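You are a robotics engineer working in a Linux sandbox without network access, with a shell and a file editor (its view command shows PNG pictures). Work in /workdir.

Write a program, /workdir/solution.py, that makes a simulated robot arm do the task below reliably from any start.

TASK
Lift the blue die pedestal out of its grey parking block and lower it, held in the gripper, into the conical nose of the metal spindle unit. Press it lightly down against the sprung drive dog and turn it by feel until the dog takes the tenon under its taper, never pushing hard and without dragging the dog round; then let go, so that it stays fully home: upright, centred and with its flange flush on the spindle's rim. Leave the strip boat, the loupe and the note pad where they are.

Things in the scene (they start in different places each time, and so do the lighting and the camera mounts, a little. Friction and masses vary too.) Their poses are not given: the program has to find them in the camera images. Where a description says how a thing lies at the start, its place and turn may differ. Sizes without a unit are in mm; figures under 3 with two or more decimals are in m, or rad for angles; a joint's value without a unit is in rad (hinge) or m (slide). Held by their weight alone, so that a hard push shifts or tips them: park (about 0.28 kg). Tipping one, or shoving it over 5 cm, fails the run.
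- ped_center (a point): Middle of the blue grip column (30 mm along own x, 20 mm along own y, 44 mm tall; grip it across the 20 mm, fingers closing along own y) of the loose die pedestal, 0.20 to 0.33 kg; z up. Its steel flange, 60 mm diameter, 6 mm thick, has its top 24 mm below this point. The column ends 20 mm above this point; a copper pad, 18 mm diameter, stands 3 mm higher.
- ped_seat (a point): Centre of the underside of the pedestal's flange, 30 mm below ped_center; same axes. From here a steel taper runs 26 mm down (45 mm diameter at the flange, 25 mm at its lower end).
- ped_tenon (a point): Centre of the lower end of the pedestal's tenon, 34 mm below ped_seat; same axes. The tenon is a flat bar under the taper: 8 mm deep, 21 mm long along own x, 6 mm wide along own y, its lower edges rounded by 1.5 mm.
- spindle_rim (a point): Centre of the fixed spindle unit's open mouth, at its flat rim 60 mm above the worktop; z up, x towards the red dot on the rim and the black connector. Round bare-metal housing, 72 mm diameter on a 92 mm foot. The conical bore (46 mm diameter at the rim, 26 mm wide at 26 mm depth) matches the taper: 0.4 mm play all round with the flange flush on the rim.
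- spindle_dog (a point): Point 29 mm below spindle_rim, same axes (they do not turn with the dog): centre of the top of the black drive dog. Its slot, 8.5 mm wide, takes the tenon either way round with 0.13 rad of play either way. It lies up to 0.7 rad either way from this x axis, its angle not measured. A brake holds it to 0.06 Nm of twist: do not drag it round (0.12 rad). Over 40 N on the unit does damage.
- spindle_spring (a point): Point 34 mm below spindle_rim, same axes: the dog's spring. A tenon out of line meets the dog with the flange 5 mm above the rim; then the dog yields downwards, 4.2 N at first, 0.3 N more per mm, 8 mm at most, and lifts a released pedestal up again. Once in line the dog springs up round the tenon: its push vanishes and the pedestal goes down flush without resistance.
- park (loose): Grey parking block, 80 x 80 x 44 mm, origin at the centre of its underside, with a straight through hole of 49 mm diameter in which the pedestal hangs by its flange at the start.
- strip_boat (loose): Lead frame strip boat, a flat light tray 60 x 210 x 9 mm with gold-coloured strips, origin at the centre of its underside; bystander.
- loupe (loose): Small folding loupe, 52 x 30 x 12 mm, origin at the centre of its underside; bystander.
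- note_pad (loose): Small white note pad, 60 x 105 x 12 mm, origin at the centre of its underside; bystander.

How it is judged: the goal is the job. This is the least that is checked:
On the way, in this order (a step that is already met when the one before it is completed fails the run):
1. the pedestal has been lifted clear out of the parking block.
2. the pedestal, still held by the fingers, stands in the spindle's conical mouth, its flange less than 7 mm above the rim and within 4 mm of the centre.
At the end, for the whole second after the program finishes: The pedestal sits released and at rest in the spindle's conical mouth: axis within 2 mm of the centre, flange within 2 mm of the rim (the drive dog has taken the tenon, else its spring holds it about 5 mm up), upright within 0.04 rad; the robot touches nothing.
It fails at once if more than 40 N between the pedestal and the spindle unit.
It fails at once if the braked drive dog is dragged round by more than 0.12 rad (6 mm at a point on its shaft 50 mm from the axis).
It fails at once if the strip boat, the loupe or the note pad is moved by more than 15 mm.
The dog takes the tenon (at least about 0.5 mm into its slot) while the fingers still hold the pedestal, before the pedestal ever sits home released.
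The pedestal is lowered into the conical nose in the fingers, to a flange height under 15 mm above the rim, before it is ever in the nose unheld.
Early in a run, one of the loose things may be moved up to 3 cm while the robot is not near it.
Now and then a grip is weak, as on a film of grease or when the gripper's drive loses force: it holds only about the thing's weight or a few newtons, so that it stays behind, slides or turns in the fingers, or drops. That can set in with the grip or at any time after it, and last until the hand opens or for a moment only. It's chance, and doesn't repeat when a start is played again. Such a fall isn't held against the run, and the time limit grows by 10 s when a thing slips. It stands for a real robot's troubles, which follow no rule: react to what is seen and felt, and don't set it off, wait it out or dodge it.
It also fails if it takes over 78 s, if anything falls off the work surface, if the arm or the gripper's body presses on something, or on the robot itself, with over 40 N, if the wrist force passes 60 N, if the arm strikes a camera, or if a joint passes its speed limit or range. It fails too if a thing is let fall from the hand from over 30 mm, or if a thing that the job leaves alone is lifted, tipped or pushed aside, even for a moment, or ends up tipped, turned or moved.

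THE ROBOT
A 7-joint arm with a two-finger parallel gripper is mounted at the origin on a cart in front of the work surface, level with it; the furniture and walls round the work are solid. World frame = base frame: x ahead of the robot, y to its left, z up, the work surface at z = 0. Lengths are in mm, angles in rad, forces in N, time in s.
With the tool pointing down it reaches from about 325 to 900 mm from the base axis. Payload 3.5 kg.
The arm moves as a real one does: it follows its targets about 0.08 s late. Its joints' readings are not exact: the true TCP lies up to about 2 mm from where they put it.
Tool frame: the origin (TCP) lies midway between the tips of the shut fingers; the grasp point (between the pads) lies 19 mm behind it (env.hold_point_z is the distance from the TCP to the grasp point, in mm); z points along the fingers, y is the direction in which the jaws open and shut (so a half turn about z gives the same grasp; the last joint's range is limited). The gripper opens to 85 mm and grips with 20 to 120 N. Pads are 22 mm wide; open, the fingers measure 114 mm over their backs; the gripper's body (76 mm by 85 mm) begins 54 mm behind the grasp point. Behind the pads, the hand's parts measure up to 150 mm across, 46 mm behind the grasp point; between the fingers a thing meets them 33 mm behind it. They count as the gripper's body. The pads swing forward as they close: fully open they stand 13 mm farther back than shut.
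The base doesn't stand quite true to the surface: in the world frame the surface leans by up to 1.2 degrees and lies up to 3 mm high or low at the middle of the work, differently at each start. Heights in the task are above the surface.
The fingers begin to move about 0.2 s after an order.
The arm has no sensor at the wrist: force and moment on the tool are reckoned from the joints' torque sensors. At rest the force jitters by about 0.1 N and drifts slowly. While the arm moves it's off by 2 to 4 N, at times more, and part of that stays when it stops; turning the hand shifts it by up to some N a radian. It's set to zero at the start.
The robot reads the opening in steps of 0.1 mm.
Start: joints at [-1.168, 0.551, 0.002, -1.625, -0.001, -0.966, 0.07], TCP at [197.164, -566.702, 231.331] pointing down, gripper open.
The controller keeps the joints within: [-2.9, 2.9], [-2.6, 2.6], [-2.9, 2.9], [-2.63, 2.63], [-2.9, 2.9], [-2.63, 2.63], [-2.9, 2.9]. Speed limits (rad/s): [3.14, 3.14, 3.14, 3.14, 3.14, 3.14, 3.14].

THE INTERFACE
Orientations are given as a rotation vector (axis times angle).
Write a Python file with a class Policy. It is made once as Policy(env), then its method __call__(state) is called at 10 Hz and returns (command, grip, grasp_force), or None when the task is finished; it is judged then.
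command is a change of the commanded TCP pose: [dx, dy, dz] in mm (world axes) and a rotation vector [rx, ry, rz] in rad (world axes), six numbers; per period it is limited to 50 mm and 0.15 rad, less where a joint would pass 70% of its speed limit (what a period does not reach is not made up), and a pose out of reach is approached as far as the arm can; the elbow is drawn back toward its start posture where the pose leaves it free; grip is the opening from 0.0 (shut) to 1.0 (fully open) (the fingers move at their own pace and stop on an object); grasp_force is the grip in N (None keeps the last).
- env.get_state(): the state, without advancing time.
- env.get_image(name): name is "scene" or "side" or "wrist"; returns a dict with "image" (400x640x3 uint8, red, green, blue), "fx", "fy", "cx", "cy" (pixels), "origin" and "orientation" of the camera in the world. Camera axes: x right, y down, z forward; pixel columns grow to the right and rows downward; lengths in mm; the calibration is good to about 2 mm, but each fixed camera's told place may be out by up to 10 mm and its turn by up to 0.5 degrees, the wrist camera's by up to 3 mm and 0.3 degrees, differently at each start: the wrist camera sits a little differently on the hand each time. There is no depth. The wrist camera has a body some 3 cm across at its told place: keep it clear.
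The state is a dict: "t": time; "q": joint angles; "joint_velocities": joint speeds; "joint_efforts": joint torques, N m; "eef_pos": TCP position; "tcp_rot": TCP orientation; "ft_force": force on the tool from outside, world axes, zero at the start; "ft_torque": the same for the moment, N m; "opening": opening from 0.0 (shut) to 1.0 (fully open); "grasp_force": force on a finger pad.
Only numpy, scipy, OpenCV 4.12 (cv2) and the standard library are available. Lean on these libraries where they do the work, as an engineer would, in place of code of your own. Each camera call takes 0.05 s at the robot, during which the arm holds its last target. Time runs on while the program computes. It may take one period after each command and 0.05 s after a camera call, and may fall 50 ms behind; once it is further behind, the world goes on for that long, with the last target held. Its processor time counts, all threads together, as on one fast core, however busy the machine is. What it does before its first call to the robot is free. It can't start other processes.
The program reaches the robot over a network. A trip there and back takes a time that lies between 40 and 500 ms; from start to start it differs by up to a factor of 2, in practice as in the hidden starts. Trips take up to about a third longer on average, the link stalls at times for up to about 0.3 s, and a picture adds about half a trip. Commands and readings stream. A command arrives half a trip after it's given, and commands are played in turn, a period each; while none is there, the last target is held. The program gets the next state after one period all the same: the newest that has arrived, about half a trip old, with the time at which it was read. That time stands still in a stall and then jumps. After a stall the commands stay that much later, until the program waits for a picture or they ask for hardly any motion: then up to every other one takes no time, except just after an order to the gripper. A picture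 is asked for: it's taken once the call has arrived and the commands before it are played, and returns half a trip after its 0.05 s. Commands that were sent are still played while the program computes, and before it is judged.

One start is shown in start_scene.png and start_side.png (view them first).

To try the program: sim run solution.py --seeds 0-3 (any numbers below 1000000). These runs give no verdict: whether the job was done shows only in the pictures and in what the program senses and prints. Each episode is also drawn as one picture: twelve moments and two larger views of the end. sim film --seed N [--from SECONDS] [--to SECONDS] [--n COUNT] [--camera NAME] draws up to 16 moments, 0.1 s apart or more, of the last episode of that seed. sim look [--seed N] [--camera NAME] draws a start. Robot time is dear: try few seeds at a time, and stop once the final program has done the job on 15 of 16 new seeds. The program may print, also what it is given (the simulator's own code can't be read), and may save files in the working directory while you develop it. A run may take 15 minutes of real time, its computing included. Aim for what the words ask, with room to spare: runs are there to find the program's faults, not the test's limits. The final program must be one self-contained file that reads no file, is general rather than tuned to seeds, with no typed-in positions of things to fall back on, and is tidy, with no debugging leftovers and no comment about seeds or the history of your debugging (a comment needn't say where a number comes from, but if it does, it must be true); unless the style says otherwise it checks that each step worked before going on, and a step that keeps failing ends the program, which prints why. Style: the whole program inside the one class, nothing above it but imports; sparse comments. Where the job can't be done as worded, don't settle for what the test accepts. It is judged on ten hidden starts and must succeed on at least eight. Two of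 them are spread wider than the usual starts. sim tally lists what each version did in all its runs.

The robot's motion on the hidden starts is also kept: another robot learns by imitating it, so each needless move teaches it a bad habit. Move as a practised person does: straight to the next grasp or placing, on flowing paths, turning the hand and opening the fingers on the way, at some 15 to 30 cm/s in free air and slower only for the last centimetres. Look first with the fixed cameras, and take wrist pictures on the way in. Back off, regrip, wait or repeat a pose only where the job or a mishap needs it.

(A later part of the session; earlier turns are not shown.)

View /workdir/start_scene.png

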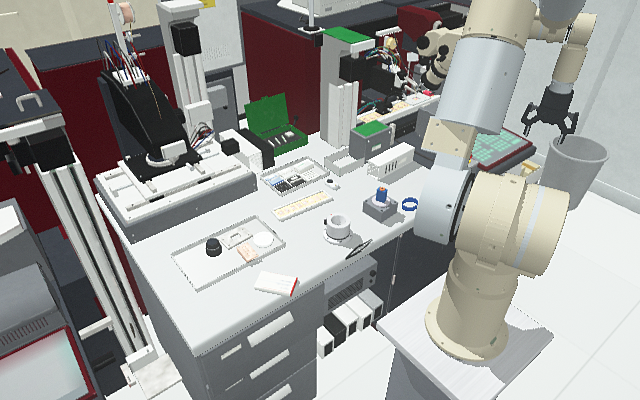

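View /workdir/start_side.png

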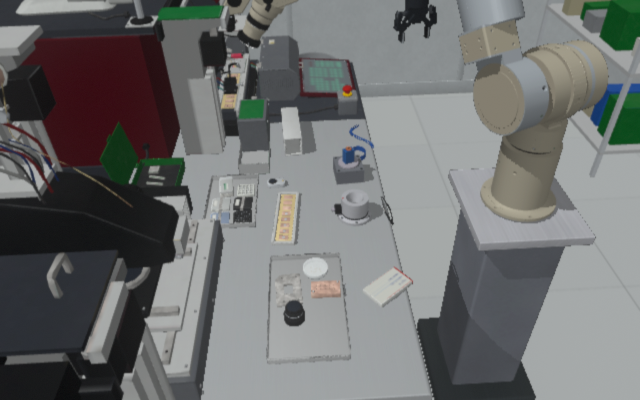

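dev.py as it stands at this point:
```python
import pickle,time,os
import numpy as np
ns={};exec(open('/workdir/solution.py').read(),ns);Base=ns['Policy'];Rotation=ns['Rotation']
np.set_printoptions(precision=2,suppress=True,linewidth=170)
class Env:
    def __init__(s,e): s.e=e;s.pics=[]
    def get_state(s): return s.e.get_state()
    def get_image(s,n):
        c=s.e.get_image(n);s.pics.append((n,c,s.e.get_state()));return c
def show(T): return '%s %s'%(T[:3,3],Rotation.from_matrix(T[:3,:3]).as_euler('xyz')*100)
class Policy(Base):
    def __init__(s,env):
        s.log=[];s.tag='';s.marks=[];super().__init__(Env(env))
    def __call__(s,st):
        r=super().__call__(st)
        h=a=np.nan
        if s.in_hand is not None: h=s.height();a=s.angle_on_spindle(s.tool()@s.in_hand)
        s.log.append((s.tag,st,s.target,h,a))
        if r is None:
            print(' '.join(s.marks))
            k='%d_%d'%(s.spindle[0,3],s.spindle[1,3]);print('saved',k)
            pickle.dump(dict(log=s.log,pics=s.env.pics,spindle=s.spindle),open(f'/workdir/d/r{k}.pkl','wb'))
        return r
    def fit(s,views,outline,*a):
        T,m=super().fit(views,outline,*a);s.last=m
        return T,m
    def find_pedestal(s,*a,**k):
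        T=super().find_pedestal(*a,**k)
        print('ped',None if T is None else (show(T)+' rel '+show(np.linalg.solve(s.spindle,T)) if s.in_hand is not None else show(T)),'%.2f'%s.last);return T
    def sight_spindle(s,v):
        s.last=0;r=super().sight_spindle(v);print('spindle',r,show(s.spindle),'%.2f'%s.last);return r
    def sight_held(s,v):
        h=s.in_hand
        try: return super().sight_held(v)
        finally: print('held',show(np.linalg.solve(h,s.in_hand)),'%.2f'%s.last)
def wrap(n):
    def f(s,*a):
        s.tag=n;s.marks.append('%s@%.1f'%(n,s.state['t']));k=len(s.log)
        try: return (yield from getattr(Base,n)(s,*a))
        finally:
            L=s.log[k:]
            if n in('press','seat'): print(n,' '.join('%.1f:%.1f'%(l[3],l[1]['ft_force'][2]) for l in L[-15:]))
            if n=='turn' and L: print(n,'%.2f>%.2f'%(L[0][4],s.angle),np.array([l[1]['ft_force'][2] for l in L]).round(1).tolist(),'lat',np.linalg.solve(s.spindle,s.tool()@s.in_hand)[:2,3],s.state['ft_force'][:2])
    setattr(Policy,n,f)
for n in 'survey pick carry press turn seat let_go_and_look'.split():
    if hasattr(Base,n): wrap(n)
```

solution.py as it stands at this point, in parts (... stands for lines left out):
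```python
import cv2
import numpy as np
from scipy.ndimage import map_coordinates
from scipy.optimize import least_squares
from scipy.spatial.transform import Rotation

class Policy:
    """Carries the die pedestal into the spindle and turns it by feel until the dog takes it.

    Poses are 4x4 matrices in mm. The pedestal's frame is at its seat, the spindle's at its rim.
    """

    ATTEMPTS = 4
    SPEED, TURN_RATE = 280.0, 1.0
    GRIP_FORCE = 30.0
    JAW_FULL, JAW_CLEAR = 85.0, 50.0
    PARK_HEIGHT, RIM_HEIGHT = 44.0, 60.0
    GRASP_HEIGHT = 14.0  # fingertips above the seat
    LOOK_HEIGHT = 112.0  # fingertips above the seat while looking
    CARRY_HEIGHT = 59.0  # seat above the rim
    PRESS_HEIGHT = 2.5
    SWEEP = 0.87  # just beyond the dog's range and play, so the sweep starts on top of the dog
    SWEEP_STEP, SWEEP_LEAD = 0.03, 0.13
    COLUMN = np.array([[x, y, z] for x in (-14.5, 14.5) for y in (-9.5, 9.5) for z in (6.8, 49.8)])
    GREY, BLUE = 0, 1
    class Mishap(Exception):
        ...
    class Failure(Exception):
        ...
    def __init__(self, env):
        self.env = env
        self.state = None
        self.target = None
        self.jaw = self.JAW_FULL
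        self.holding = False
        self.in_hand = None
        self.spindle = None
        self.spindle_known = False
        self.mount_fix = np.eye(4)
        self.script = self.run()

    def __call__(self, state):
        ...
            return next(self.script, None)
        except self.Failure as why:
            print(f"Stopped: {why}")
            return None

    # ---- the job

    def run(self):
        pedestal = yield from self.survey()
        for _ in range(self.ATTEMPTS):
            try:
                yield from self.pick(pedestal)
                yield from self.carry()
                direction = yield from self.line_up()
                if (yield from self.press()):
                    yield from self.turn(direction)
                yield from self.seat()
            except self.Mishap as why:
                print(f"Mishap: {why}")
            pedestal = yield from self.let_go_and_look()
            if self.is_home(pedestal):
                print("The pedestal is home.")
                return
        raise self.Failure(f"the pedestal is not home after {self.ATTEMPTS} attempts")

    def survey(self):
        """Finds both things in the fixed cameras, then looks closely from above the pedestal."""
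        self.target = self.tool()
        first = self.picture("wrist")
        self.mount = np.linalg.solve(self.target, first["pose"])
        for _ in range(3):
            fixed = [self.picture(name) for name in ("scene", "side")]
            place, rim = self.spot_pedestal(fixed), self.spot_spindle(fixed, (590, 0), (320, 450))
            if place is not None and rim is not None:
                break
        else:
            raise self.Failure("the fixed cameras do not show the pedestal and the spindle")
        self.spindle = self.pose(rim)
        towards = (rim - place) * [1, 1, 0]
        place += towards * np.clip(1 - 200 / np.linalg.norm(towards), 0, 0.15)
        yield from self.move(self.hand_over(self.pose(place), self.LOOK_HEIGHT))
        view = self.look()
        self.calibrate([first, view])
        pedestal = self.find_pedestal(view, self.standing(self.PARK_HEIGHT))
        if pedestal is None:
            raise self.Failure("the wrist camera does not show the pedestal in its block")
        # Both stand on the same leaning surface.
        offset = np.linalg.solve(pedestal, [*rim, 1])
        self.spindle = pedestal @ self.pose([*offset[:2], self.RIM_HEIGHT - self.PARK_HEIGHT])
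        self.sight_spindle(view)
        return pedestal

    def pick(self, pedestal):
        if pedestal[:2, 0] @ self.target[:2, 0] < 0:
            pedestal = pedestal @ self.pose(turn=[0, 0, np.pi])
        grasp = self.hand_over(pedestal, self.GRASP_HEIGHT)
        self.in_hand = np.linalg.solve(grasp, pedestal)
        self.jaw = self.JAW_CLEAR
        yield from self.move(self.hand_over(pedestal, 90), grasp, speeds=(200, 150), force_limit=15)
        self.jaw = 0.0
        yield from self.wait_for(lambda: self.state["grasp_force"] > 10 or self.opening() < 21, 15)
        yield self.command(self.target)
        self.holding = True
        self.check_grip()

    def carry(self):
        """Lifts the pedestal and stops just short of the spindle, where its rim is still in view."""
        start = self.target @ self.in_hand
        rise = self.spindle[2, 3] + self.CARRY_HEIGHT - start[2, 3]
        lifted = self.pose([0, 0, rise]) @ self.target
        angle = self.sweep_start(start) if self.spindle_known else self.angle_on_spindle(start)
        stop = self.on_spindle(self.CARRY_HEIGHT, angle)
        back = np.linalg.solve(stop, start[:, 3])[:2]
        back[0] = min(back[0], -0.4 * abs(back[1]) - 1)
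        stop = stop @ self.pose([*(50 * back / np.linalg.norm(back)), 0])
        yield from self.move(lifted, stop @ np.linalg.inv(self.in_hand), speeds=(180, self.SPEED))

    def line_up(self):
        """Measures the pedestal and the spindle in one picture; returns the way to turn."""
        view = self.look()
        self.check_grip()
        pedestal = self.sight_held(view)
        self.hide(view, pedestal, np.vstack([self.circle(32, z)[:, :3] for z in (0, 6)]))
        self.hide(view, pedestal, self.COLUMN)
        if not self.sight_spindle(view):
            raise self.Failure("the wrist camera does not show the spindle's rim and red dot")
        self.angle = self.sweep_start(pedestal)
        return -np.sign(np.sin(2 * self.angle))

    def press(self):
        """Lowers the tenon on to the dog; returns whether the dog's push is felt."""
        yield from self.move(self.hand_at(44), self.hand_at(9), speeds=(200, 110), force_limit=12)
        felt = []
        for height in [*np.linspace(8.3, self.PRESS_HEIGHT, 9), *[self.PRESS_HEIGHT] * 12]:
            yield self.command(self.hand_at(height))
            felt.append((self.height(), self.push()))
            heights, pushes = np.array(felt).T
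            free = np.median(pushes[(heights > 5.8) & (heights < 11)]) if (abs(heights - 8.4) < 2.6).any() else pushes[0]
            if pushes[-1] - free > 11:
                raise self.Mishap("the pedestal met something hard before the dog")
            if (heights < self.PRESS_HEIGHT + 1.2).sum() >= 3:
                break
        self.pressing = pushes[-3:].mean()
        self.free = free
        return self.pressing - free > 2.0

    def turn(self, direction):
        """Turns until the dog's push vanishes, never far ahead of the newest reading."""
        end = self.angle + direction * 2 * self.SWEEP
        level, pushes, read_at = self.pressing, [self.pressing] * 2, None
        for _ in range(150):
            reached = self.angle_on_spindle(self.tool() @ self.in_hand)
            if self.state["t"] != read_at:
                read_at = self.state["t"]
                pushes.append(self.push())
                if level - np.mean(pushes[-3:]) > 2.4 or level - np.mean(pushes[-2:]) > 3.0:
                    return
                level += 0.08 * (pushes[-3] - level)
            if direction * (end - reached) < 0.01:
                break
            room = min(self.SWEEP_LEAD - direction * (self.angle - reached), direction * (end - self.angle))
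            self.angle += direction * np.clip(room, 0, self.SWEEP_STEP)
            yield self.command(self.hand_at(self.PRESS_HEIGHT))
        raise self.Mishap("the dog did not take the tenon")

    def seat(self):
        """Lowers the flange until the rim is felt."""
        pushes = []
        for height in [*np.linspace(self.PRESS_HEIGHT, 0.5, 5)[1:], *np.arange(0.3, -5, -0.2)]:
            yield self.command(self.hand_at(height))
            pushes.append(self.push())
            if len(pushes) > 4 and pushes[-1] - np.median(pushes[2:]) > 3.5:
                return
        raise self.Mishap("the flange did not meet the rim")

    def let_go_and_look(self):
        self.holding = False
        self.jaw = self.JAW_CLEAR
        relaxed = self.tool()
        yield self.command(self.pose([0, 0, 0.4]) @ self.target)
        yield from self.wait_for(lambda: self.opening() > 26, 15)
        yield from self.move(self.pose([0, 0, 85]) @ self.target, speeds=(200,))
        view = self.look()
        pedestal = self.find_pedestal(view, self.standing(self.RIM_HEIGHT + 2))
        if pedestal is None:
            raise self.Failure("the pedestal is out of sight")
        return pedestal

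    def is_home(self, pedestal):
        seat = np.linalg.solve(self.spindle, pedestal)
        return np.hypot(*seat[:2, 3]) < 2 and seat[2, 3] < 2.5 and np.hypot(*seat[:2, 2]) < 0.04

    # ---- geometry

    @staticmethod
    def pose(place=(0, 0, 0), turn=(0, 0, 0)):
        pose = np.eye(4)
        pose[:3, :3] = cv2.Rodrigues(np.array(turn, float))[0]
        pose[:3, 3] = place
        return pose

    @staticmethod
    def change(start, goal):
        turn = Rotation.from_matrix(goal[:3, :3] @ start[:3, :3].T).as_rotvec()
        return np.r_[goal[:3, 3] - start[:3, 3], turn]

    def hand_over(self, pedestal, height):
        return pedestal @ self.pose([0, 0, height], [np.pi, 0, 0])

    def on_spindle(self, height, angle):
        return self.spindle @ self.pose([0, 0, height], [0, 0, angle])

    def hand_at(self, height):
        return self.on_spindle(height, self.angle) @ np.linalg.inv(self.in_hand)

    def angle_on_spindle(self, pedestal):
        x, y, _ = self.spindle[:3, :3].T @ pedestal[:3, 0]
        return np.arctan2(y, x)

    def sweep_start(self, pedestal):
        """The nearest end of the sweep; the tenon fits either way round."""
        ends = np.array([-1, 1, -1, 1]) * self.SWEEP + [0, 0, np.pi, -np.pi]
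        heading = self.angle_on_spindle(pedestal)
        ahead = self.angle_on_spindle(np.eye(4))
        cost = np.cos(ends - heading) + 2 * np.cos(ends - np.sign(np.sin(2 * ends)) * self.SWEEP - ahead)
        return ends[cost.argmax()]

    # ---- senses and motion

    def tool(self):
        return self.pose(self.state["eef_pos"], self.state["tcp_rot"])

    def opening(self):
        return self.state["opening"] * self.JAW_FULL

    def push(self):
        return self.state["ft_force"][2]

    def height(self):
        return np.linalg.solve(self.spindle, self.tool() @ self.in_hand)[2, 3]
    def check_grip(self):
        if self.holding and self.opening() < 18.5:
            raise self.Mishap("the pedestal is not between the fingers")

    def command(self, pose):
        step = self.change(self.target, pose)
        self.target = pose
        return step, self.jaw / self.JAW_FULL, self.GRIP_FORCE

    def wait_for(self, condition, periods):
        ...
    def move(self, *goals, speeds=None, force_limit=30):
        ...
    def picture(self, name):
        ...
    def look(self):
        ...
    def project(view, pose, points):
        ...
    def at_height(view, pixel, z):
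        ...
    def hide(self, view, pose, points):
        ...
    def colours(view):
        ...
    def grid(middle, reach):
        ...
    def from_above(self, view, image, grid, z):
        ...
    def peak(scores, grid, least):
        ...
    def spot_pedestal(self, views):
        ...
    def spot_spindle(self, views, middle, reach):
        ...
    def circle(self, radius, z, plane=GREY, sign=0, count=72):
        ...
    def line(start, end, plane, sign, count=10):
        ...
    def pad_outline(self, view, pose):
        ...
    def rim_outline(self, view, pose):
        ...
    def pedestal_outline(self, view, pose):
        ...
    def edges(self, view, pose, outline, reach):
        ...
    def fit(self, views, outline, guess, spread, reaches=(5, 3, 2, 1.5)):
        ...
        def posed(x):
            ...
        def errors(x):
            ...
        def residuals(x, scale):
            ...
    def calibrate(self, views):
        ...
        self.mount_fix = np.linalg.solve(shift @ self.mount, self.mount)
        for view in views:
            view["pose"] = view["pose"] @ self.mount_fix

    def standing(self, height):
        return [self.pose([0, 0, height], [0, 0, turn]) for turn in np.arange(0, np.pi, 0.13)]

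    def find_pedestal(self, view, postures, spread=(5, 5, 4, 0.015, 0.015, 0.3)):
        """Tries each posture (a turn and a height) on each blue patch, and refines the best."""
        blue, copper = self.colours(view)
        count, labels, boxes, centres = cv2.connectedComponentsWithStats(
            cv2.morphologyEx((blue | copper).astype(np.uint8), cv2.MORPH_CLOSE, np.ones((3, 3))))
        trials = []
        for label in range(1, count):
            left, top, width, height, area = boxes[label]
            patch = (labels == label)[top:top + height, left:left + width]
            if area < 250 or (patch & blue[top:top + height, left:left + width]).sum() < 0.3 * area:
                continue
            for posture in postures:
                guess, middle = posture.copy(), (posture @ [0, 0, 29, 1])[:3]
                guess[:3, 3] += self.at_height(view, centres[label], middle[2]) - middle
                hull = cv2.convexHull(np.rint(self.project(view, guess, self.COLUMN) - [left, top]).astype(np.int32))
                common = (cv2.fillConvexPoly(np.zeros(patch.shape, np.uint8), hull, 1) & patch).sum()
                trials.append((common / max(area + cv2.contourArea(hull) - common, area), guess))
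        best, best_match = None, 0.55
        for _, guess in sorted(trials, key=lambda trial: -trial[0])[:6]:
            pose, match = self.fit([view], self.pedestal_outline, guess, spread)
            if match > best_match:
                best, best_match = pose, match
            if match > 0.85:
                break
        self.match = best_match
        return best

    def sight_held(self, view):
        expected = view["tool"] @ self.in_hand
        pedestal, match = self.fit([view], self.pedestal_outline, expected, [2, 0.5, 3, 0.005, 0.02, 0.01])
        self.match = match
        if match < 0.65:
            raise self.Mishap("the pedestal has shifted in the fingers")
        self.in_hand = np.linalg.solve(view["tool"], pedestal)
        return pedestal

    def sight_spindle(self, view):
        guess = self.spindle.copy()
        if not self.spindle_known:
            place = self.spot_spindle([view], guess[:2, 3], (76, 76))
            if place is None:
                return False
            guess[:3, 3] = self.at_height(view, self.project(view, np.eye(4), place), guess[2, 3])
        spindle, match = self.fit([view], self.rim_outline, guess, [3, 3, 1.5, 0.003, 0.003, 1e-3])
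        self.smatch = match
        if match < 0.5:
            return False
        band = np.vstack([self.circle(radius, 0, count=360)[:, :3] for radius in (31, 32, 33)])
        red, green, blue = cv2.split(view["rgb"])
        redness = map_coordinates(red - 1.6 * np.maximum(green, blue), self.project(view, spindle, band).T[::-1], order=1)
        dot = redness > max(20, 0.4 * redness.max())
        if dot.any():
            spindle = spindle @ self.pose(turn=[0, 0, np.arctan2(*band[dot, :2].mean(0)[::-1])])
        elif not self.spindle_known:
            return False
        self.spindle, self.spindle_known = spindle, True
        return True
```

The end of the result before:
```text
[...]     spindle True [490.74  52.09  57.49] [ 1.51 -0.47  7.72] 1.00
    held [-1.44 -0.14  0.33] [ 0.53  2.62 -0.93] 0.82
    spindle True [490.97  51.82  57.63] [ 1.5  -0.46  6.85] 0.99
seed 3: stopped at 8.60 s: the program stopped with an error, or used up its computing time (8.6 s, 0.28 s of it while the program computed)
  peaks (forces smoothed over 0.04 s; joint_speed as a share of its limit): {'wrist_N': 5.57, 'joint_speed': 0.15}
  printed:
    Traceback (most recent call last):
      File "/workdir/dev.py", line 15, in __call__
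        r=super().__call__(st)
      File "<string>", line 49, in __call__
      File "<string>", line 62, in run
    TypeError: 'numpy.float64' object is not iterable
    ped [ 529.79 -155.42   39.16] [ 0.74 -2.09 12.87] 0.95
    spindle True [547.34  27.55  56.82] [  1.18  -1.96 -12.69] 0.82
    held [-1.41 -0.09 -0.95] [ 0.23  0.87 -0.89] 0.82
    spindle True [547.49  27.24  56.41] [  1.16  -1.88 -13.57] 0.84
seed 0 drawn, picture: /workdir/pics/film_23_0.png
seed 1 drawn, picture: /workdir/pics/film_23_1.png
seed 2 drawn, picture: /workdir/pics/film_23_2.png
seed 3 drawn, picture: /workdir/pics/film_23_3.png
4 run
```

```bash
cd /workdir; python3 - <<'E'
s=open('solution.py').read()
def cut(a,b,new):
    global s
    i=s.index(a);j=s.index(b,i);s=s[:i]+new+s[j:]
cut("    def run(self):","    def survey",'''    def run(self):
        pedestal = yield from self.survey()
        for _ in range(self.ATTEMPTS):
            try:
                if not self.holding:
                    yield from self.pick(pedestal)
                yield from self.carry()
                yield from self.insert()
            except self.Mishap as why:
                print(f"Mishap: {why}")
                if self.hangs_free():
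                    continue
            yield from self.let_go()
            pedestal = yield from self.search()
            if self.is_home(pedestal):
                print("The pedestal is home.")
                return
        raise self.Failure(f"the pedestal is not home after {self.ATTEMPTS} attempts")

''')
cut("    def pick(self","    def is_home",'''    def pick(self, pedestal):
        if pedestal[2, 2] > 0.9:
            grasps = [self.hand_over(pedestal @ self.pose(turn=[0, 0, turn]), self.GRASP_HEIGHT) for turn in (0, np.pi)]
            speed = 150
        else:
            grasps, speed = self.fallen_grasps(pedestal), 70
        grasp = max(grasps, key=self.facing)
        self.in_hand = np.linalg.solve(grasp, pedestal)
        self.jaw = self.JAW_CLEAR
        yield from self.move(grasp @ self.pose([0, 0, -75]), grasp, speeds=(200, speed), force_limit=15)
        self.jaw = 0.0
        yield from self.wait_for(lambda: self.state["grasp_force"] > 10 or self.opening() < 21, 15)
        yield self.command(self.target)
        self.holding = True
        self.check_grip()

    def fallen_grasps(self, pedestal):
        """Grasps on a lying column: jaws nearly level, the hand leaning half way towards its axis."""
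        level = np.arctan2(pedestal[2, 1], pedestal[2, 0])
        to_face = (np.pi / 4 - level) % (np.pi / 2) - np.pi / 4
        column = pedestal @ self.pose([0, 0, 35], [0, 0, level + np.clip(to_face, -0.35, 0.35)])
        grasp = self.hand_over(column @ self.pose(turn=[0, np.arccos(pedestal[2, 2]) / 2, 0]), -14)
        return grasp, grasp @ self.pose(turn=[0, 0, np.pi])

    def carry(self):
        """Lifts the pedestal and stops just short of the spindle, where its rim is still in view."""
        start = self.target @ self.in_hand
        lifted = self.pose([0, 0, max(0, self.spindle[2, 3] + self.CARRY_HEIGHT - start[2, 3])]) @ self.target
        self.angle = self.sweep_start() if self.spindle_known else self.angle_on_spindle(start)
        over = self.hand_at(self.CARRY_HEIGHT)
        ahead = over[:2, 0] / np.linalg.norm(over[:2, 0])
        back = start[:2, 3] - self.spindle[:2, 3]
        back -= ahead * max(0, back @ ahead + 0.4 * np.linalg.norm(back) + 10)
        stop = self.pose([*(55 * back / np.linalg.norm(back)), 0]) @ over
        yield from self.move(lifted, stop, speeds=(180, self.SPEED))

    def insert(self):
        view, believed = self.look(), self.in_hand
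        self.check_grip()
        if not self.sight_held(view):
            raise self.Mishap("the pedestal is not to be seen in the fingers")
        if not self.sight_spindle(view):
            raise self.Failure("the wrist camera does not show the spindle's rim and red dot")
        self.angle = self.sweep_start()
        slipped = np.linalg.norm(self.in_hand[:3, 3] - believed[:3, 3]) > 4
        if slipped:
            self.grip_force = self.FIRM_GRIP
            yield from self.move(self.pose([0, 0, max(0, 44 - self.height())]) @ self.target, self.hand_at(44))
            if not self.sight_held(self.look()):
                raise self.Mishap("the pedestal is not to be seen in the fingers")
            yield from self.move(self.hand_at(9), speeds=(30,), force_limit=10)
        else:
            yield from self.move(self.hand_at(44), self.hand_at(9), speeds=(200, 110), force_limit=12)
        push = yield from self.press()
        if push is not None:
            if self.in_hand[2, 2] > -0.99 or abs(self.in_hand[1, 1]) < 0.99 or self.in_hand[2, 3] > 30:
                print("The grip is askew: setting the pedestal on the dog to grasp it again.")
                return
            yield from self.turn(push)
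        yield from self.seat()

    def press(self):
        """Presses the tenon on to the dog; returns the force reading there, or None if nothing pushes back."""
        felt, free = [], self.push()
        for height in [*np.linspace(8.3, self.PRESS_HEIGHT, 9), *[self.PRESS_HEIGHT] * 12]:
            yield self.command(self.hand_at(height))
            felt.append((self.height(), self.push()))
            heights, pushes = np.array(felt).T
            above_dog = (heights > 5.8) & (heights < 11)
            if above_dog.any():
                free = np.median(pushes[above_dog])
            if pushes[-1] - min(free, pushes[0]) > 11:
                raise self.Mishap("the pedestal met something hard before the dog")
            if (heights < self.PRESS_HEIGHT + 1.2).sum() >= 3:
                break
        self.check_grip()
        pressing = pushes[-3:].mean()
        return pressing if pressing - free > 2.0 else None

    def turn(self, level):
        """Turns until the dog's push vanishes, never far ahead of the newest reading."""
        direction = -np.sign(np.sin(2 * self.angle))
        end = self.angle + direction * 2 * self.SWEEP
        pushes, read_at = [level] * 2, None
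        for _ in range(150):
            if self.state["t"] != read_at:
                read_at = self.state["t"]
                pushes.append(self.push())
                if level - np.mean(pushes[-3:]) > 2.4 or level - np.mean(pushes[-2:]) > 3.0:
                    return
                level += 0.08 * (pushes[-3] - level)
            lead = direction * np.sin(self.angle - self.angle_on_spindle(self.tool() @ self.in_hand))
            left = direction * (end - self.angle)
            if left + lead < 0.01:
                break
            self.angle += direction * np.clip(min(self.SWEEP_LEAD - lead, left), 0, self.SWEEP_STEP)
            yield self.command(self.hand_at(self.PRESS_HEIGHT))
        raise self.Mishap("the dog did not take the tenon")

    def seat(self):
        """Lowers the flange until the rim is felt."""
        pushes = []
        for height in [*np.linspace(self.PRESS_HEIGHT, 0.5, 5)[1:], *np.arange(0.3, -5, -0.2)]:
            yield self.command(self.hand_at(height))
            pushes.append(self.push())
            if len(pushes) > 4 and pushes[-1] - np.median(pushes[2:]) > 3.5:
                return
        raise self.Mishap("the flange did not meet the rim")

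    def hangs_free(self):
        """Whether the pedestal is still in the fingers, somewhere it must not be let go."""
        if not self.holding:
            return False
        view = self.look()
        if self.opening() < self.JAW_EMPTY:
            return False
        self.sight_held(view)
        seat = np.linalg.solve(self.spindle, view["tool"] @ self.in_hand)[:3, 3]
        return np.hypot(*seat[:2]) > 5 or seat[2] > 9

    def let_go(self):
        self.holding, self.jaw, self.grip_force = False, self.JAW_CLEAR, self.LIGHT_GRIP
        yield self.command(self.target @ self.pose([0, 0, -0.4]))
        yield from self.wait_for(lambda: self.opening() > 40 or 20 < self.opening() and self.state["grasp_force"] < 1, 15)
        rise = max(10, self.spindle[2, 3] + 100 - self.target[2, 3])
        yield from self.move(self.target @ self.pose([0, 0, rise / self.target[2, 2]]), speeds=(200,))

    def search(self):
        """Finds the released pedestal: under the hand as a rule, else from higher up."""
        standing = self.standing(self.spindle[2, 3] + 2) + self.standing(self.park[2])
        here = self.target[:3, 3] * [1, 1, 0]
        for place in (None, here - [40, 0, 0], self.park * [1, 1, 0], here - [150, 0, 0], here + [100, 0, 0]):
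            if place is not None:
                yield from self.move(self.hand_over(self.pose(place), 200))
            view = self.look()
            pedestal = self.find_pedestal(view, standing, (5, 5, 4, 0.04, 0.04, 0.3))
            if pedestal is None:
                pedestal = self.find_pedestal(view, self.fallen(), (8, 8, 8, 0.2, 0.2, 0.3))
            if pedestal is not None:
                return pedestal
        raise self.Failure("the pedestal is out of sight")

''')
cut("    def sweep_start","    # ---- senses",'''    @staticmethod
    def facing(hand):
        """1 where the hand faces away from the base, with its last joint in mid range."""
        return hand[:2, 0] @ hand[:2, 3] / np.linalg.norm(hand[:2, 3])

    def sweep_start(self):
        """The handiest end of the sweep; the tenon fits either way round."""
        def merit(middle, side):
            halfway, start = (self.on_spindle(0, angle) @ np.linalg.inv(self.in_hand) for angle in (middle, middle + side))
            return 2 * self.facing(halfway) + start[:3, 0] @ self.target[:3, 0]

        return sum(max(((middle, side) for middle in (0, np.pi) for side in (-self.SWEEP, self.SWEEP)),
                       key=lambda end: merit(*end)))

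''')
s=s.replace("self.opening() < 18.5","self.opening() < self.JAW_EMPTY").replace("JAW_FULL, JAW_CLEAR = 85.0, 50.0","JAW_FULL, JAW_CLEAR, JAW_EMPTY = 85.0, 52.0, 18.5")
s=s.replace("GRIP_FORCE = 30.0","LIGHT_GRIP, FIRM_GRIP = 30.0, 80.0").replace("self.GRIP_FORCE","self.grip_force").replace("ATTEMPTS = 4","ATTEMPTS = 5")
s=s.replace("        self.holding = False\n        self.in_hand = None","        self.grip_force = self.LIGHT_GRIP\n        self.holding = False\n        self.in_hand = None\n        self.angle = 0.0\n        self.park = None\n        self.mount = None")
s=s.replace("        # Both stand","        self.park = pedestal[:3, 3]\n        # Both stand")
s=s.replace("seat[2, 3] < 2.5","seat[2, 3] < 2")
s=s.replace('''    def find_pedestal(self, view, postures, spread=(5, 5, 4, 0.015, 0.015, 0.3)):''','''    def fallen(self):
        return [self.pose([0, 0, 28], [0, 0, heading]) @ self.pose(turn=[0, lean, 0]) @ self.pose(turn=[0, 0, roll])
                for lean in (0.5, 1.0, 1.5, 1.95) for heading in np.arange(0, 6.2, 0.35) for roll in np.arange(0, 3, 0.52)]

    def find_pedestal(self, view, postures, spread):''').replace("self.standing(self.PARK_HEIGHT))","self.standing(self.PARK_HEIGHT), (5, 5, 4, 0.015, 0.015, 0.3))")
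s=s.replace("        self.match = best_match\n","").replace("        self.smatch = match\n","").replace("None, 0.55","None, 0.62")
cut("    def sight_held","    def sight_spindle",'''    def sight_held(self, view):
        """Measures how the pedestal sits in the fingers, and masks it in the view."""
        expected = view["tool"] @ self.in_hand
        pedestal, match = self.fit([view], self.pedestal_outline, expected, [2, 0.5, 3, 0.005, 0.02, 0.01])
        if match < 0.7:
            pivot = view["tool"] @ self.pose([0, 0, -19])
            postures = [pivot @ self.pose([0, 0, slide], [0, swing, 0]) @ np.linalg.solve(pivot, expected)
                        @ self.pose(turn=[0, 0, roll])
                        for slide in (-8, 0, 8, 16, 24, 32) for swing in np.linspace(-0.6, 0.6, 7)
                        for roll in np.linspace(-0.6, 0.6, 5)]
            pedestal = self.find_pedestal(view, postures, (4, 4, 4, 0.1, 0.1, 0.15))
            if pedestal is None:
                return False
        self.in_hand = np.linalg.solve(view["tool"], pedestal)
        self.hide(view, pedestal, np.vstack([self.circle(32, z)[:, :3] for z in (0, 6)]))
        self.hide(view, pedestal, self.COLUMN)
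        return True

''')
open('solution.py','w').write(s)
E
sed -i "s/survey pick carry press turn seat let_go_and_look/survey pick carry insert press turn seat let_go search/" dev.py; sim run dev.py --seeds 2
```

```text
seed 2: ran (16.17 s, 0.28 s of it while the program computed)
  peaks (forces smoothed over 0.04 s; joint_speed as a share of its limit): {'wrist_N': 13.05, 'joint_speed': 0.25}
  printed:
    ped [497.49 -97.56  38.92] [ 1.33 -0.82 42.9 ] 0.97
    spindle True [490.73  52.09  57.49] [ 1.5  -0.45  7.63] 1.00
    held [-1.44 -0.13  0.31] [ 0.62  2.69 -0.81] 0.84
    spindle True [490.96  51.82  57.62] [ 1.55 -0.44  6.75] 0.99
    press 12.3:-2.5 9.5:-4.7 8.7:-4.1 8.8:-4.0 8.1:-3.6 7.2:-3.9 6.3:-3.2 5.6:-3.7 4.8:-3.1 4.3:1.8 3.6:1.8 2.8:0.9
    turn 0.87>0.48 [1.7, 1.6, 1.9, 4.7, 3.1, 2.6, 0.8, 1.9, 3.6, 3.3, 3.5, 0.5, -2.1] lat [0.4  0.26] [ 0.13 -0.23]
    seat 2.1:-1.8 2.1:-1.6 2.2:-2.6 2.0:-3.0 1.8:-1.8 1.3:-1.5 0.7:-0.8 0.4:1.8
    ped [490.81  52.18  55.94] [ 1.05 -0.87 53.15] rel [-0.13  0.34 -1.68] [-0.14  0.21 46.39] 0.91
    The pedestal is home.
    survey@0.0 pick@4.0 carry@6.5 insert@8.2 press@9.8 turn@11.0 seat@12.3 let_go@13.1 search@14.5
    saved 490_51
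seed 2 drawn, picture: /workdir/pics/film_24_2.png
1 run
```

View /workdir/pics/film_24_2.png

```bash
cd /workdir; sim run dev.py --seeds 6-13 | grep -v drawn
```

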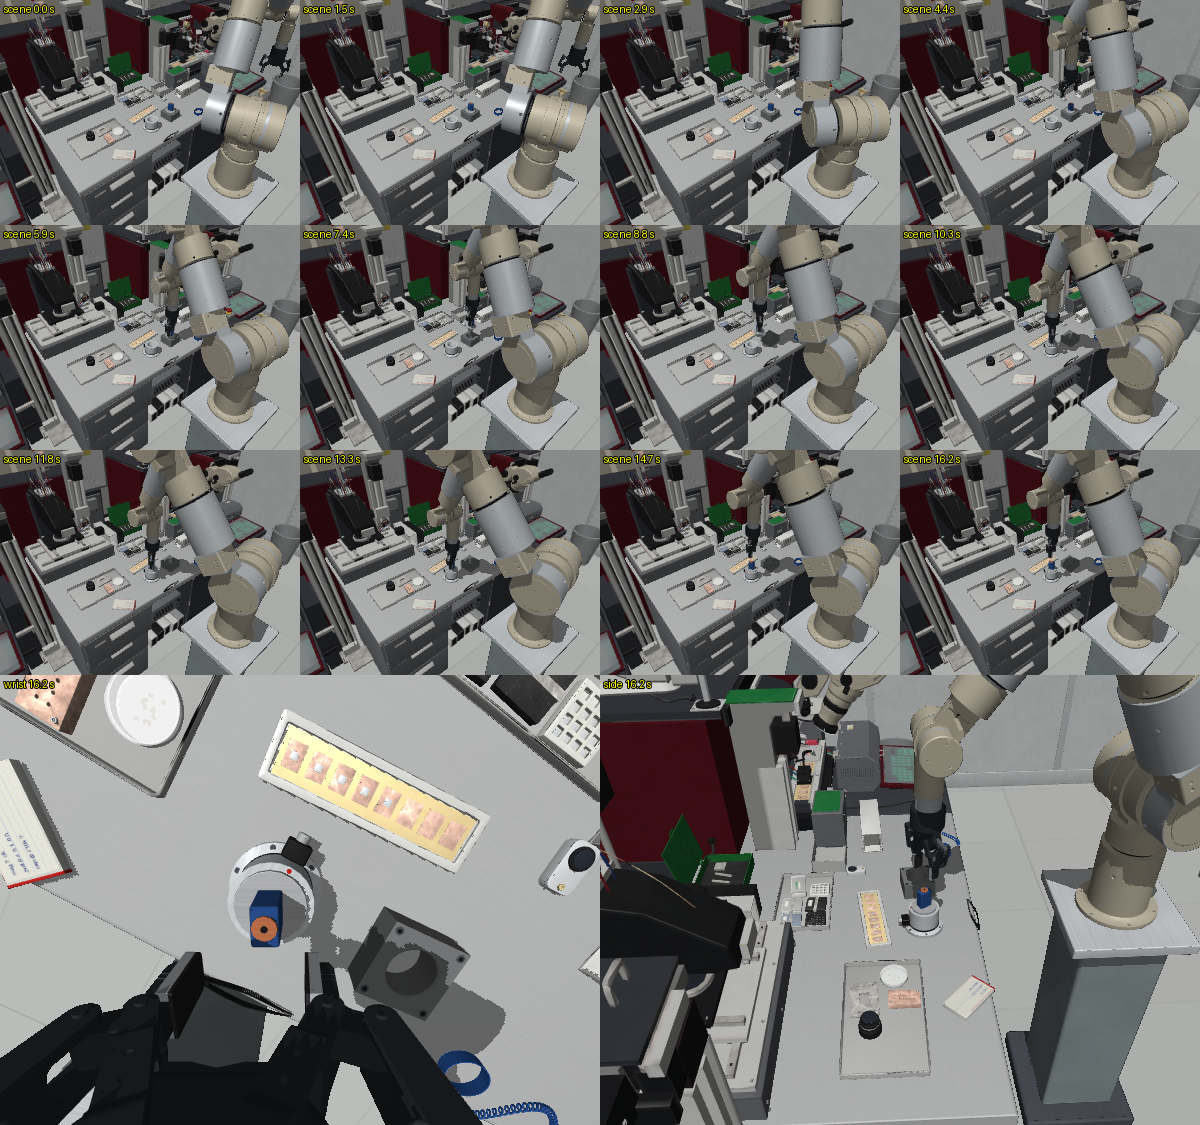

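```text
seed 6: ran (19.62 s, 0.29 s of it while the program computed)
  peaks (forces smoothed over 0.04 s; joint_speed as a share of its limit): {'wrist_N': 11.18, 'joint_speed': 0.18}
  printed:
    ped [476.74  13.03  43.84] [1.02 1.42 7.05] 0.95
    spindle True [ 502.9  -207.72   59.38] [ 1.07  1.2  27.12] 0.99
    held [-0.66 -0.27  1.37] [ 0.6   2.99 -0.26] 0.80
    spindle True [ 503.23 -207.62   60.11] [ 1.07  1.2  28.16] 0.98
    press 13.8:-2.5 10.5:-0.5 9.6:0.0 9.4:-0.8 8.9:-1.1 8.0:-0.8 7.1:-0.9 6.3:-0.9 5.5:-1.2 5.1:2.3 4.4:1.5 3.6:2.2 3.0:3.3
    turn -0.87>0.42 [4.0, 4.0, 4.3, 2.7, 3.5, 2.2, 2.2, 2.6, 3.3, 1.5, 2.8, 4.8, 4.0, 2.7, 1.1, 2.6, 2.4, 2.6, 1.6, 2.0, 3.1, 2.4, 2.3, 3.6, 3.1, 3.9, 3.2, 2.9, 2.5, 2.7, 3.4, 3.8, 4.5, 4.7, 4.5, 4.2, 5.8, 3.4, 3.1, 4.5, 3.0, 4.5, 0.7] lat [ 0.23 -0.42] [-10.12  -6.23]
    seat 2.6:-0.8 2.6:-0.3 2.6:-1.6 2.6:-0.6 2.5:-0.0 2.0:1.0 1.5:2.4 1.1:2.0 1.0:4.4
    ped [ 502.99 -207.56   59.11] [ 1.92  1.02 66.51] rel [-0.2   0.12 -1.01] [ 0.48  0.3  38.35] 0.91
    The pedestal is home.
    survey@0.0 pick@4.3 carry@6.5 insert@8.3 press@10.0 turn@11.3 seat@15.6 let_go@16.5 search@17.9
    saved 503_-207
seed 7: ran (17.19 s, 0.31 s of it while the program computed)
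  peaks (forces smoothed over 0.04 s; joint_speed as a share of its limit): {'wrist_N': 13.52, 'joint_speed': 0.16}
  printed:
    ped [ 509.69 -193.85   38.29] [ 1.93 -0.52 -1.18] 0.97
    spindle True [446.54 -12.85  57.98] [  2.1   -0.39 -15.72] 0.96
    held [-0.3  -0.14  1.42] [ 0.66  2.66 -1.13] 0.81
    spindle True [447.19 -13.58  57.96] [  2.09  -0.43 -16.59] 0.94
    press 12.2:-2.9 9.4:0.3 8.7:-1.0 8.7:-0.2 8.1:-1.6 7.1:-1.2 6.3:-0.8 5.5:-0.8 5.0:1.0 4.3:2.0 3.5:1.9 2.7:2.8
    turn 0.87>-0.00 [2.3, 2.7, 2.6, 3.4, 2.1, 2.9, 3.6, 3.9, 1.6, 2.8, 3.5, 2.8, 1.9, 1.2, 1.2, 2.8, 2.5, 2.0, 2.4, 2.9, 2.4, 3.3, 2.6, 3.6, 2.3, 3.2, 2.8, 3.4, -1.1] lat [0.27 0.38] [0.02 1.95]
    seat 2.1:-0.7 2.0:-2.9 2.1:-2.9 2.0:-1.4 1.5:-1.6 0.9:1.7
    ped [446.74 -12.69  56.42] [ -2.01  -0.24 298.61] rel [-0.6   0.77 -1.55] [   0.07   -0.69 -313.14] 0.90
    The pedestal is home.
    survey@0.0 pick@3.7 carry@5.9 insert@7.8 press@9.4 turn@10.6 seat@13.5 let_go@14.1 search@15.5
    saved 447_-13
seed 8: stopped at 2.75 s: the program stopped with an error, or used up its computing time (2.75 s, 0.38 s of it while the program computed)
  peaks (forces smoothed over 0.04 s; joint_speed as a share of its limit): {'wrist_N': 0.34, 'joint_speed': 0.0}
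  printed:
    Traceback (most recent call last):
      File "/workdir/dev.py", line 21, in __call__
        k='%d_%d'%(s.spindle[0,3],s.spindle[1,3]);print('saved',k)
                   ~~~~~~~~~^^^^^
    TypeError: 'NoneType' object is not subscriptable
    Stopped: the fixed cameras do not show the pedestal and the spindle
    survey@0.0
seed 9: stopped at 64.47 s: the force at the wrist passed 60 N (64.47 s, 1.69 s of it while the program computed)
  peaks (forces smoothed over 0.04 s; joint_speed as a share of its limit): {'wrist_N': 61.62, 'joint_speed': 0.53}
  printed:
    ped [ 480.15 -148.84   42.18] [  0.74  -0.86 299.71] 0.97
    spindle True [451.5   47.68  58.68] [-0.43  1.01 17.84] 0.96
    held [1.13 0.27 0.89] [ 0.24 -0.7  -0.44] 0.83
    spindle True [451.08  47.55  59.19] [-0.49  0.97 16.8 ] 1.00
    press 14.8:-3.3 10.5:-4.5 8.8:-6.0 8.6:-4.7 8.1:-4.2 7.4:-4.0 6.5:-4.7 5.6:-5.0 4.9:-4.3 4.1:-3.8 3.6:1.0 2.9:0.7
    turn 2.27>3.56 [0.3, 0.2, 0.6, 1.2, 1.7, -0.5, 0.7, -0.5, 0.4, -0.7, -0.8, 1.0, -0.3, 0.2, 1.3, 0.0, -0.3, 1.4, 0.7, 2.0, -0.3, 0.7, -0.7, 0.3, -0.1, -0.1, -0.7, -0.8, 0.2, -1.1, -0.3, 0.5, -1.3, -2.3, -0.6, 0.0, -0.9, 1.4, -0.5, -0.5, 0.0, -3.4, -2.2] lat [-0.69 -0.46] [-2.53  1.73]
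    seat 1.8:-5.9 1.9:-3.8 1.9:-3.4 2.0:-5.2 1.8:-4.2 1.2:-3.4 0.5:-4.5 -0.0:-3.4 -0.3:-3.9 -0.4:-3.7 -0.6:-3.9 -0.8:-3.1 -0.9:-0.6
    ped None 0.34
    ped None 0.53
    ped [452.46  47.45  62.43] [-0.34  1.64 63.43] rel [ 1.31 -0.35  3.25] [-0.34  0.56 46.62] 0.89
    held [-0.81 -0.08 -5.13] [-0.52 -2.4  -1.38] 0.92
    spindle True [451.64  47.61  59.23] [-0.46  0.97 16.8 ] 1.00
    held [-0.02 -0.02  0.2 ] [ 0.16  0.93 -0.45] 0.88
    press 11.1:-4.3 9.7:-3.9 9.2:-3.4 9.0:-2.8 8.3:-2.0 7.5:-2.9 6.8:-4.3 6.1:-4.3 5.4:-3.9 4.6:-5.6 3.9:-5.7 3.3:-2.2 2.8:-0.2
    turn 0.87>0.51 [0.0, 0.2, 0.3, 0.3, 0.7, -1.2, 1.4, -1.3, -2.0, -2.3, -3.0, -3.4] lat [0.1  0.56] [-2.43  1.42]
    seat 2.4:-2.9 2.4:-3.4 2.1:-3.2 1.8:-4.8 1.2:-3.9 0.6:-4.2 0.3:-4.2 0.0:-3.3 -0.2:-2.5 -0.5:-3.0 -0.7:-3.3 -0.9:-3.5 -1.0:-3.5 -1.1:-4.0 -1.2:-2.1
    ped None 0.36
    ped None 0.41
    ped [452.58  47.65  61.97] [-0.2   1.71 71.21] rel [ 0.91 -0.14  2.75] [-0.31  0.64 54.4 ] 0.89
    held [-1.12  0.05 -3.76] [ 0.32  0.61 -1.28] 0.81
    spindle True [451.66  47.6   59.26] [-0.44  0.98 16.23] 0.99
    press 14.4:-2.8 10.2:-4.9 8.6:-4.4 8.4:-3.7 7.9:-3.5 7.0:-4.1 6.2:-4.0 5.4:-4.2 4.7:-4.2 3.9:-4.8 3.4:-0.3 2.7:0.3
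    turn 0.87>0.54 [-0.5, -0.6, -0.9, 0.2, -0.3, -1.3, -0.0, 0.3, -0.9, -1.6, -2.8] lat [-0.02  0.37] [-0.56  0.75]
    seat 1.7:-4.9 1.7:-4.6 1.7:-3.4 1.6:-3.5 1.3:-4.2 1.1:-4.8 0.5:-3.6 -0.1:-2.8 -0.3:-2.2 -0.6:-2.1 -0.8:-0.2
    ped None 0.37
    ped None 0.54
    ped [452.5   47.94  62.1 ] [-0.25  1.21 72.72] rel [0.86 0.19 2.86] [-0.4   0.15 56.49] 0.90
    held [-0.9  -0.04 -4.55] [-0.37 -1.79 -0.83] 0.90
    spindle True [451.66  47.6   59.28] [-0.41  0.98 16.6 ] 0.99
    held [-0.11 -0.    0.21] [ 0.27  1.77 -0.44] 0.85
    press 11.1:-3.1 9.8:-2.9 9.1:-2.9 8.9:-3.0 8.3:-1.7 7.5:-2.3 6.7:-2.4 6.0:-4.1 5.3:-3.7 4.6:-3.1 3.9:-2.9 3.3:0.1 2.8:-0.1
    turn 0.87>0.54 [-0.3, -0.1, -0.2, 0.3, -0.2, 0.2, -2.1, -1.5, -1.5, -4.2, -2.1] lat [0.23 0.48] [-2.07  3.04]
    seat 2.4:-4.1 2.4:-4.9 2.1:-4.5 1.9:-4.0 1.2:-4.5 0.7:-4.5 0.4:-5.1 0.1:-3.8 -0.2:-3.5 -0.4:-3.2 -0.7:-3.1 -0.9:-3.1 -1.0:-3.0 -1.1:-2.1 -1.3:-1.6
    ped None 0.33
    ped [382.36   8.16  -4.61] [219.45  69.27 271.87] rel [-74.23 -27.17 -64.73] [218.29  69.86 254.52] 0.67
seed 10: ran (23.77 s, 0.29 s of it while the program computed)
  peaks (forces smoothed over 0.04 s; joint_speed as a share of its limit): {'wrist_N': 14.88, 'joint_speed': 0.31}
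  printed:
    ped [544.69 -48.89  42.42] [ 1.4   0.76 24.3 ] 0.97
    spindle True [ 517.32 -179.62   57.95] [  0.85   1.3  -21.45] 1.00
    Mishap: the pedestal is not between the fingers
    ped [543.51 -48.08  42.93] [ 1.46  0.87 22.74] rel [ -2.21 133.97 -16.2 ] [ 0.13  0.07 44.19] 0.95
    held [-0.61 -0.15  0.2 ] [ 0.76  2.76 -0.95] 0.80
    spindle True [ 517.46 -179.95   58.73] [  0.86   1.27 -21.11] 0.99
    press 20.3:-2.9 13.7:-1.2 9.9:-0.9 8.5:0.6 8.3:0.8 7.8:0.1 7.0:-1.2 6.1:-1.4 5.4:-2.6 4.7:-0.4 4.2:0.6 3.5:1.5 2.6:2.3
    turn 0.87>0.40 [1.2, 1.6, 1.8, 1.5, 2.4, 2.9, 3.8, 1.9, 2.3, 2.6, 2.6, 2.2, 3.2, 1.4, 2.3, 3.7, -2.6] lat [-0.28 -0.04] [ 0.75 -4.27]
    seat 1.6:-2.4 1.6:-3.0 1.7:-1.4 1.7:-1.4 1.6:-2.6 1.5:-2.2 1.0:-1.6
    ped [ 517.44 -179.6    57.57] [ 1.28  1.55 18.21] rel [-0.08  0.33 -1.17] [ 0.    0.71 39.32] 0.91
    The pedestal is home.
    survey@0.0 pick@4.9 carry@7.4 let_go@8.8 search@10.2 pick@10.7 carry@13.0 insert@14.7 press@16.5 turn@17.8 seat@19.5 let_go@20.2 search@21.8
    saved 517_-179
seed 11: ran (15.01 s, 0.3 s of it while the program computed)
  peaks (forces smoothed over 0.04 s; joint_speed as a share of its limit): {'wrist_N': 13.43, 'joint_speed': 0.17}
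  printed:
    ped [ 446.97 -120.62   39.7 ] [   0.36    0.53 -311.67] 0.95
    spindle True [476.79  61.28  54.7 ] [ -0.3   -0.7  -24.07] 0.98
    held [ 1.16  0.02 -0.06] [-0.73 -2.15 -0.76] 0.79
    spindle True [477.22  60.77  55.02] [ -0.3   -0.77 -24.64] 0.99
    press 13.3:-2.0 10.0:0.3 8.9:0.4 8.9:0.9 8.4:0.2 7.5:-0.2 6.6:0.9 5.8:1.1 5.1:-1.0 4.4:0.5 3.9:1.8 3.1:2.2 2.5:2.0
    seat 2.5:2.3 2.5:2.3 2.5:2.6 2.4:2.5 1.9:2.9 1.3:3.2 0.9:3.9 0.4:4.2 0.4:6.7
    ped [476.67  61.02  53.8 ] [-0.33  0.01 39.36] rel [-0.6   0.11 -1.21] [ 0.37  0.45 64.  ] 0.94
    The pedestal is home.
    survey@0.0 pick@3.9 carry@6.1 insert@7.9 press@9.6 seat@10.9 let_go@11.8 search@13.3
    saved 477_60
seed 12: ran (21.56 s, 0.28 s of it while the program computed)
  peaks (forces smoothed over 0.04 s; joint_speed as a share of its limit): {'wrist_N': 8.44, 'joint_speed': 0.32}
  printed:
    ped [512.81 -59.98  43.49] [ -0.22   1.06 260.44] 0.98
    spindle True [507.44  93.95  59.18] [ -0.17  -1.41 -18.23] 0.99
    Mishap: the pedestal is not between the fingers
    ped [512.83 -57.52  42.98] [ -0.43   1.41 259.36] rel [  32.53 -147.96  -16.92] [ -0.08   0.03 277.6 ] 0.95
    held [-0.09  0.22  0.82] [-0.68 -1.95 -0.31] 0.82
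    spindle True [507.71  94.39  58.87] [ -0.25  -1.49 -18.62] 0.99
    press 12.5:-1.7 9.4:-4.3 8.5:-3.5 8.1:-3.2 7.6:-2.7 7.0:-1.5 6.2:-1.3 5.3:-1.8 4.5:-2.2 4.0:1.0 3.3:1.9 2.4:3.7
    turn 2.27>2.72 [3.9, 4.0, 4.2, 3.5, 3.3, 2.5, 2.4, 2.8, 1.3, 1.5, 1.0, 1.6, 1.8, 1.5, -1.7] lat [-0.44  0.23] [-2.36 -1.08]
    seat 1.5:-3.4 1.7:-2.2 1.8:-2.0 1.8:-1.7 1.5:-2.5 0.8:-2.9 0.2:-1.4
    ped [507.37  94.93  57.16] [ -0.46   0.65 252.63] rel [-0.46  0.47 -1.7 ] [ -0.07  -0.8  271.25] 0.93
    The pedestal is home.
    survey@0.0 pick@4.1 carry@6.7 let_go@7.8 search@9.1 pick@9.4 carry@11.6 insert@13.4 press@15.0 turn@16.2 seat@17.7 let_go@18.4 search@19.8
    saved 507_94
seed 13: ran (19.65 s, 0.27 s of it while the program computed)
  peaks (forces smoothed over 0.04 s; joint_speed as a share of its limit): {'wrist_N': 15.88, 'joint_speed': 0.25}
  printed:
    ped [549.72 -85.05  41.66] [ -0.36  -1.04 251.41] 0.98
    spindle True [496.3  103.36  59.26] [  0.68   0.8  -13.31] 1.00
    held [ 0.91  0.4  -0.69] [ 0.47 -0.08 -0.46] 0.83
    spindle True [496.16 103.38  59.63] [  0.58   0.79 -14.12] 0.98
    press 19.9:-0.8 13.6:-1.3 10.0:-1.1 8.8:-1.6 8.7:-0.8 8.2:-0.9 7.4:-0.8 6.5:-1.6 5.6:-2.6 4.9:-0.8 4.1:0.6 3.7:4.0 2.9:3.8 2.3:3.1
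    turn 2.27>2.84 [3.1, 3.5, 4.6, 5.0, 4.7, 4.2, 4.0, 3.7, 4.1, 3.0, 4.0, 4.1, 2.7, 3.0, 3.1, 1.9, 2.4, 2.6, 0.9, 0.1] lat [-0.12 -0.17] [ 2.93 -1.66]
    seat 2.2:1.3 2.2:4.3 2.1:1.5 2.1:2.2 2.1:3.4 1.9:2.2 1.2:2.6 0.6:3.7 0.1:4.0 -0.1:3.2 -0.3:3.2 -0.5:3.0 -0.7:4.0 -0.8:5.6
    ped [495.76 103.36  58.78] [ -0.35  -1.42 278.21] rel [-0.38 -0.09 -0.85] [  0.04  -0.52 292.33] 0.90
    The pedestal is home.
    survey@0.0 pick@4.7 carry@7.5 insert@9.5 press@11.3 turn@12.7 seat@14.7 let_go@16.1 search@17.7
    saved 496_103
8 run
```

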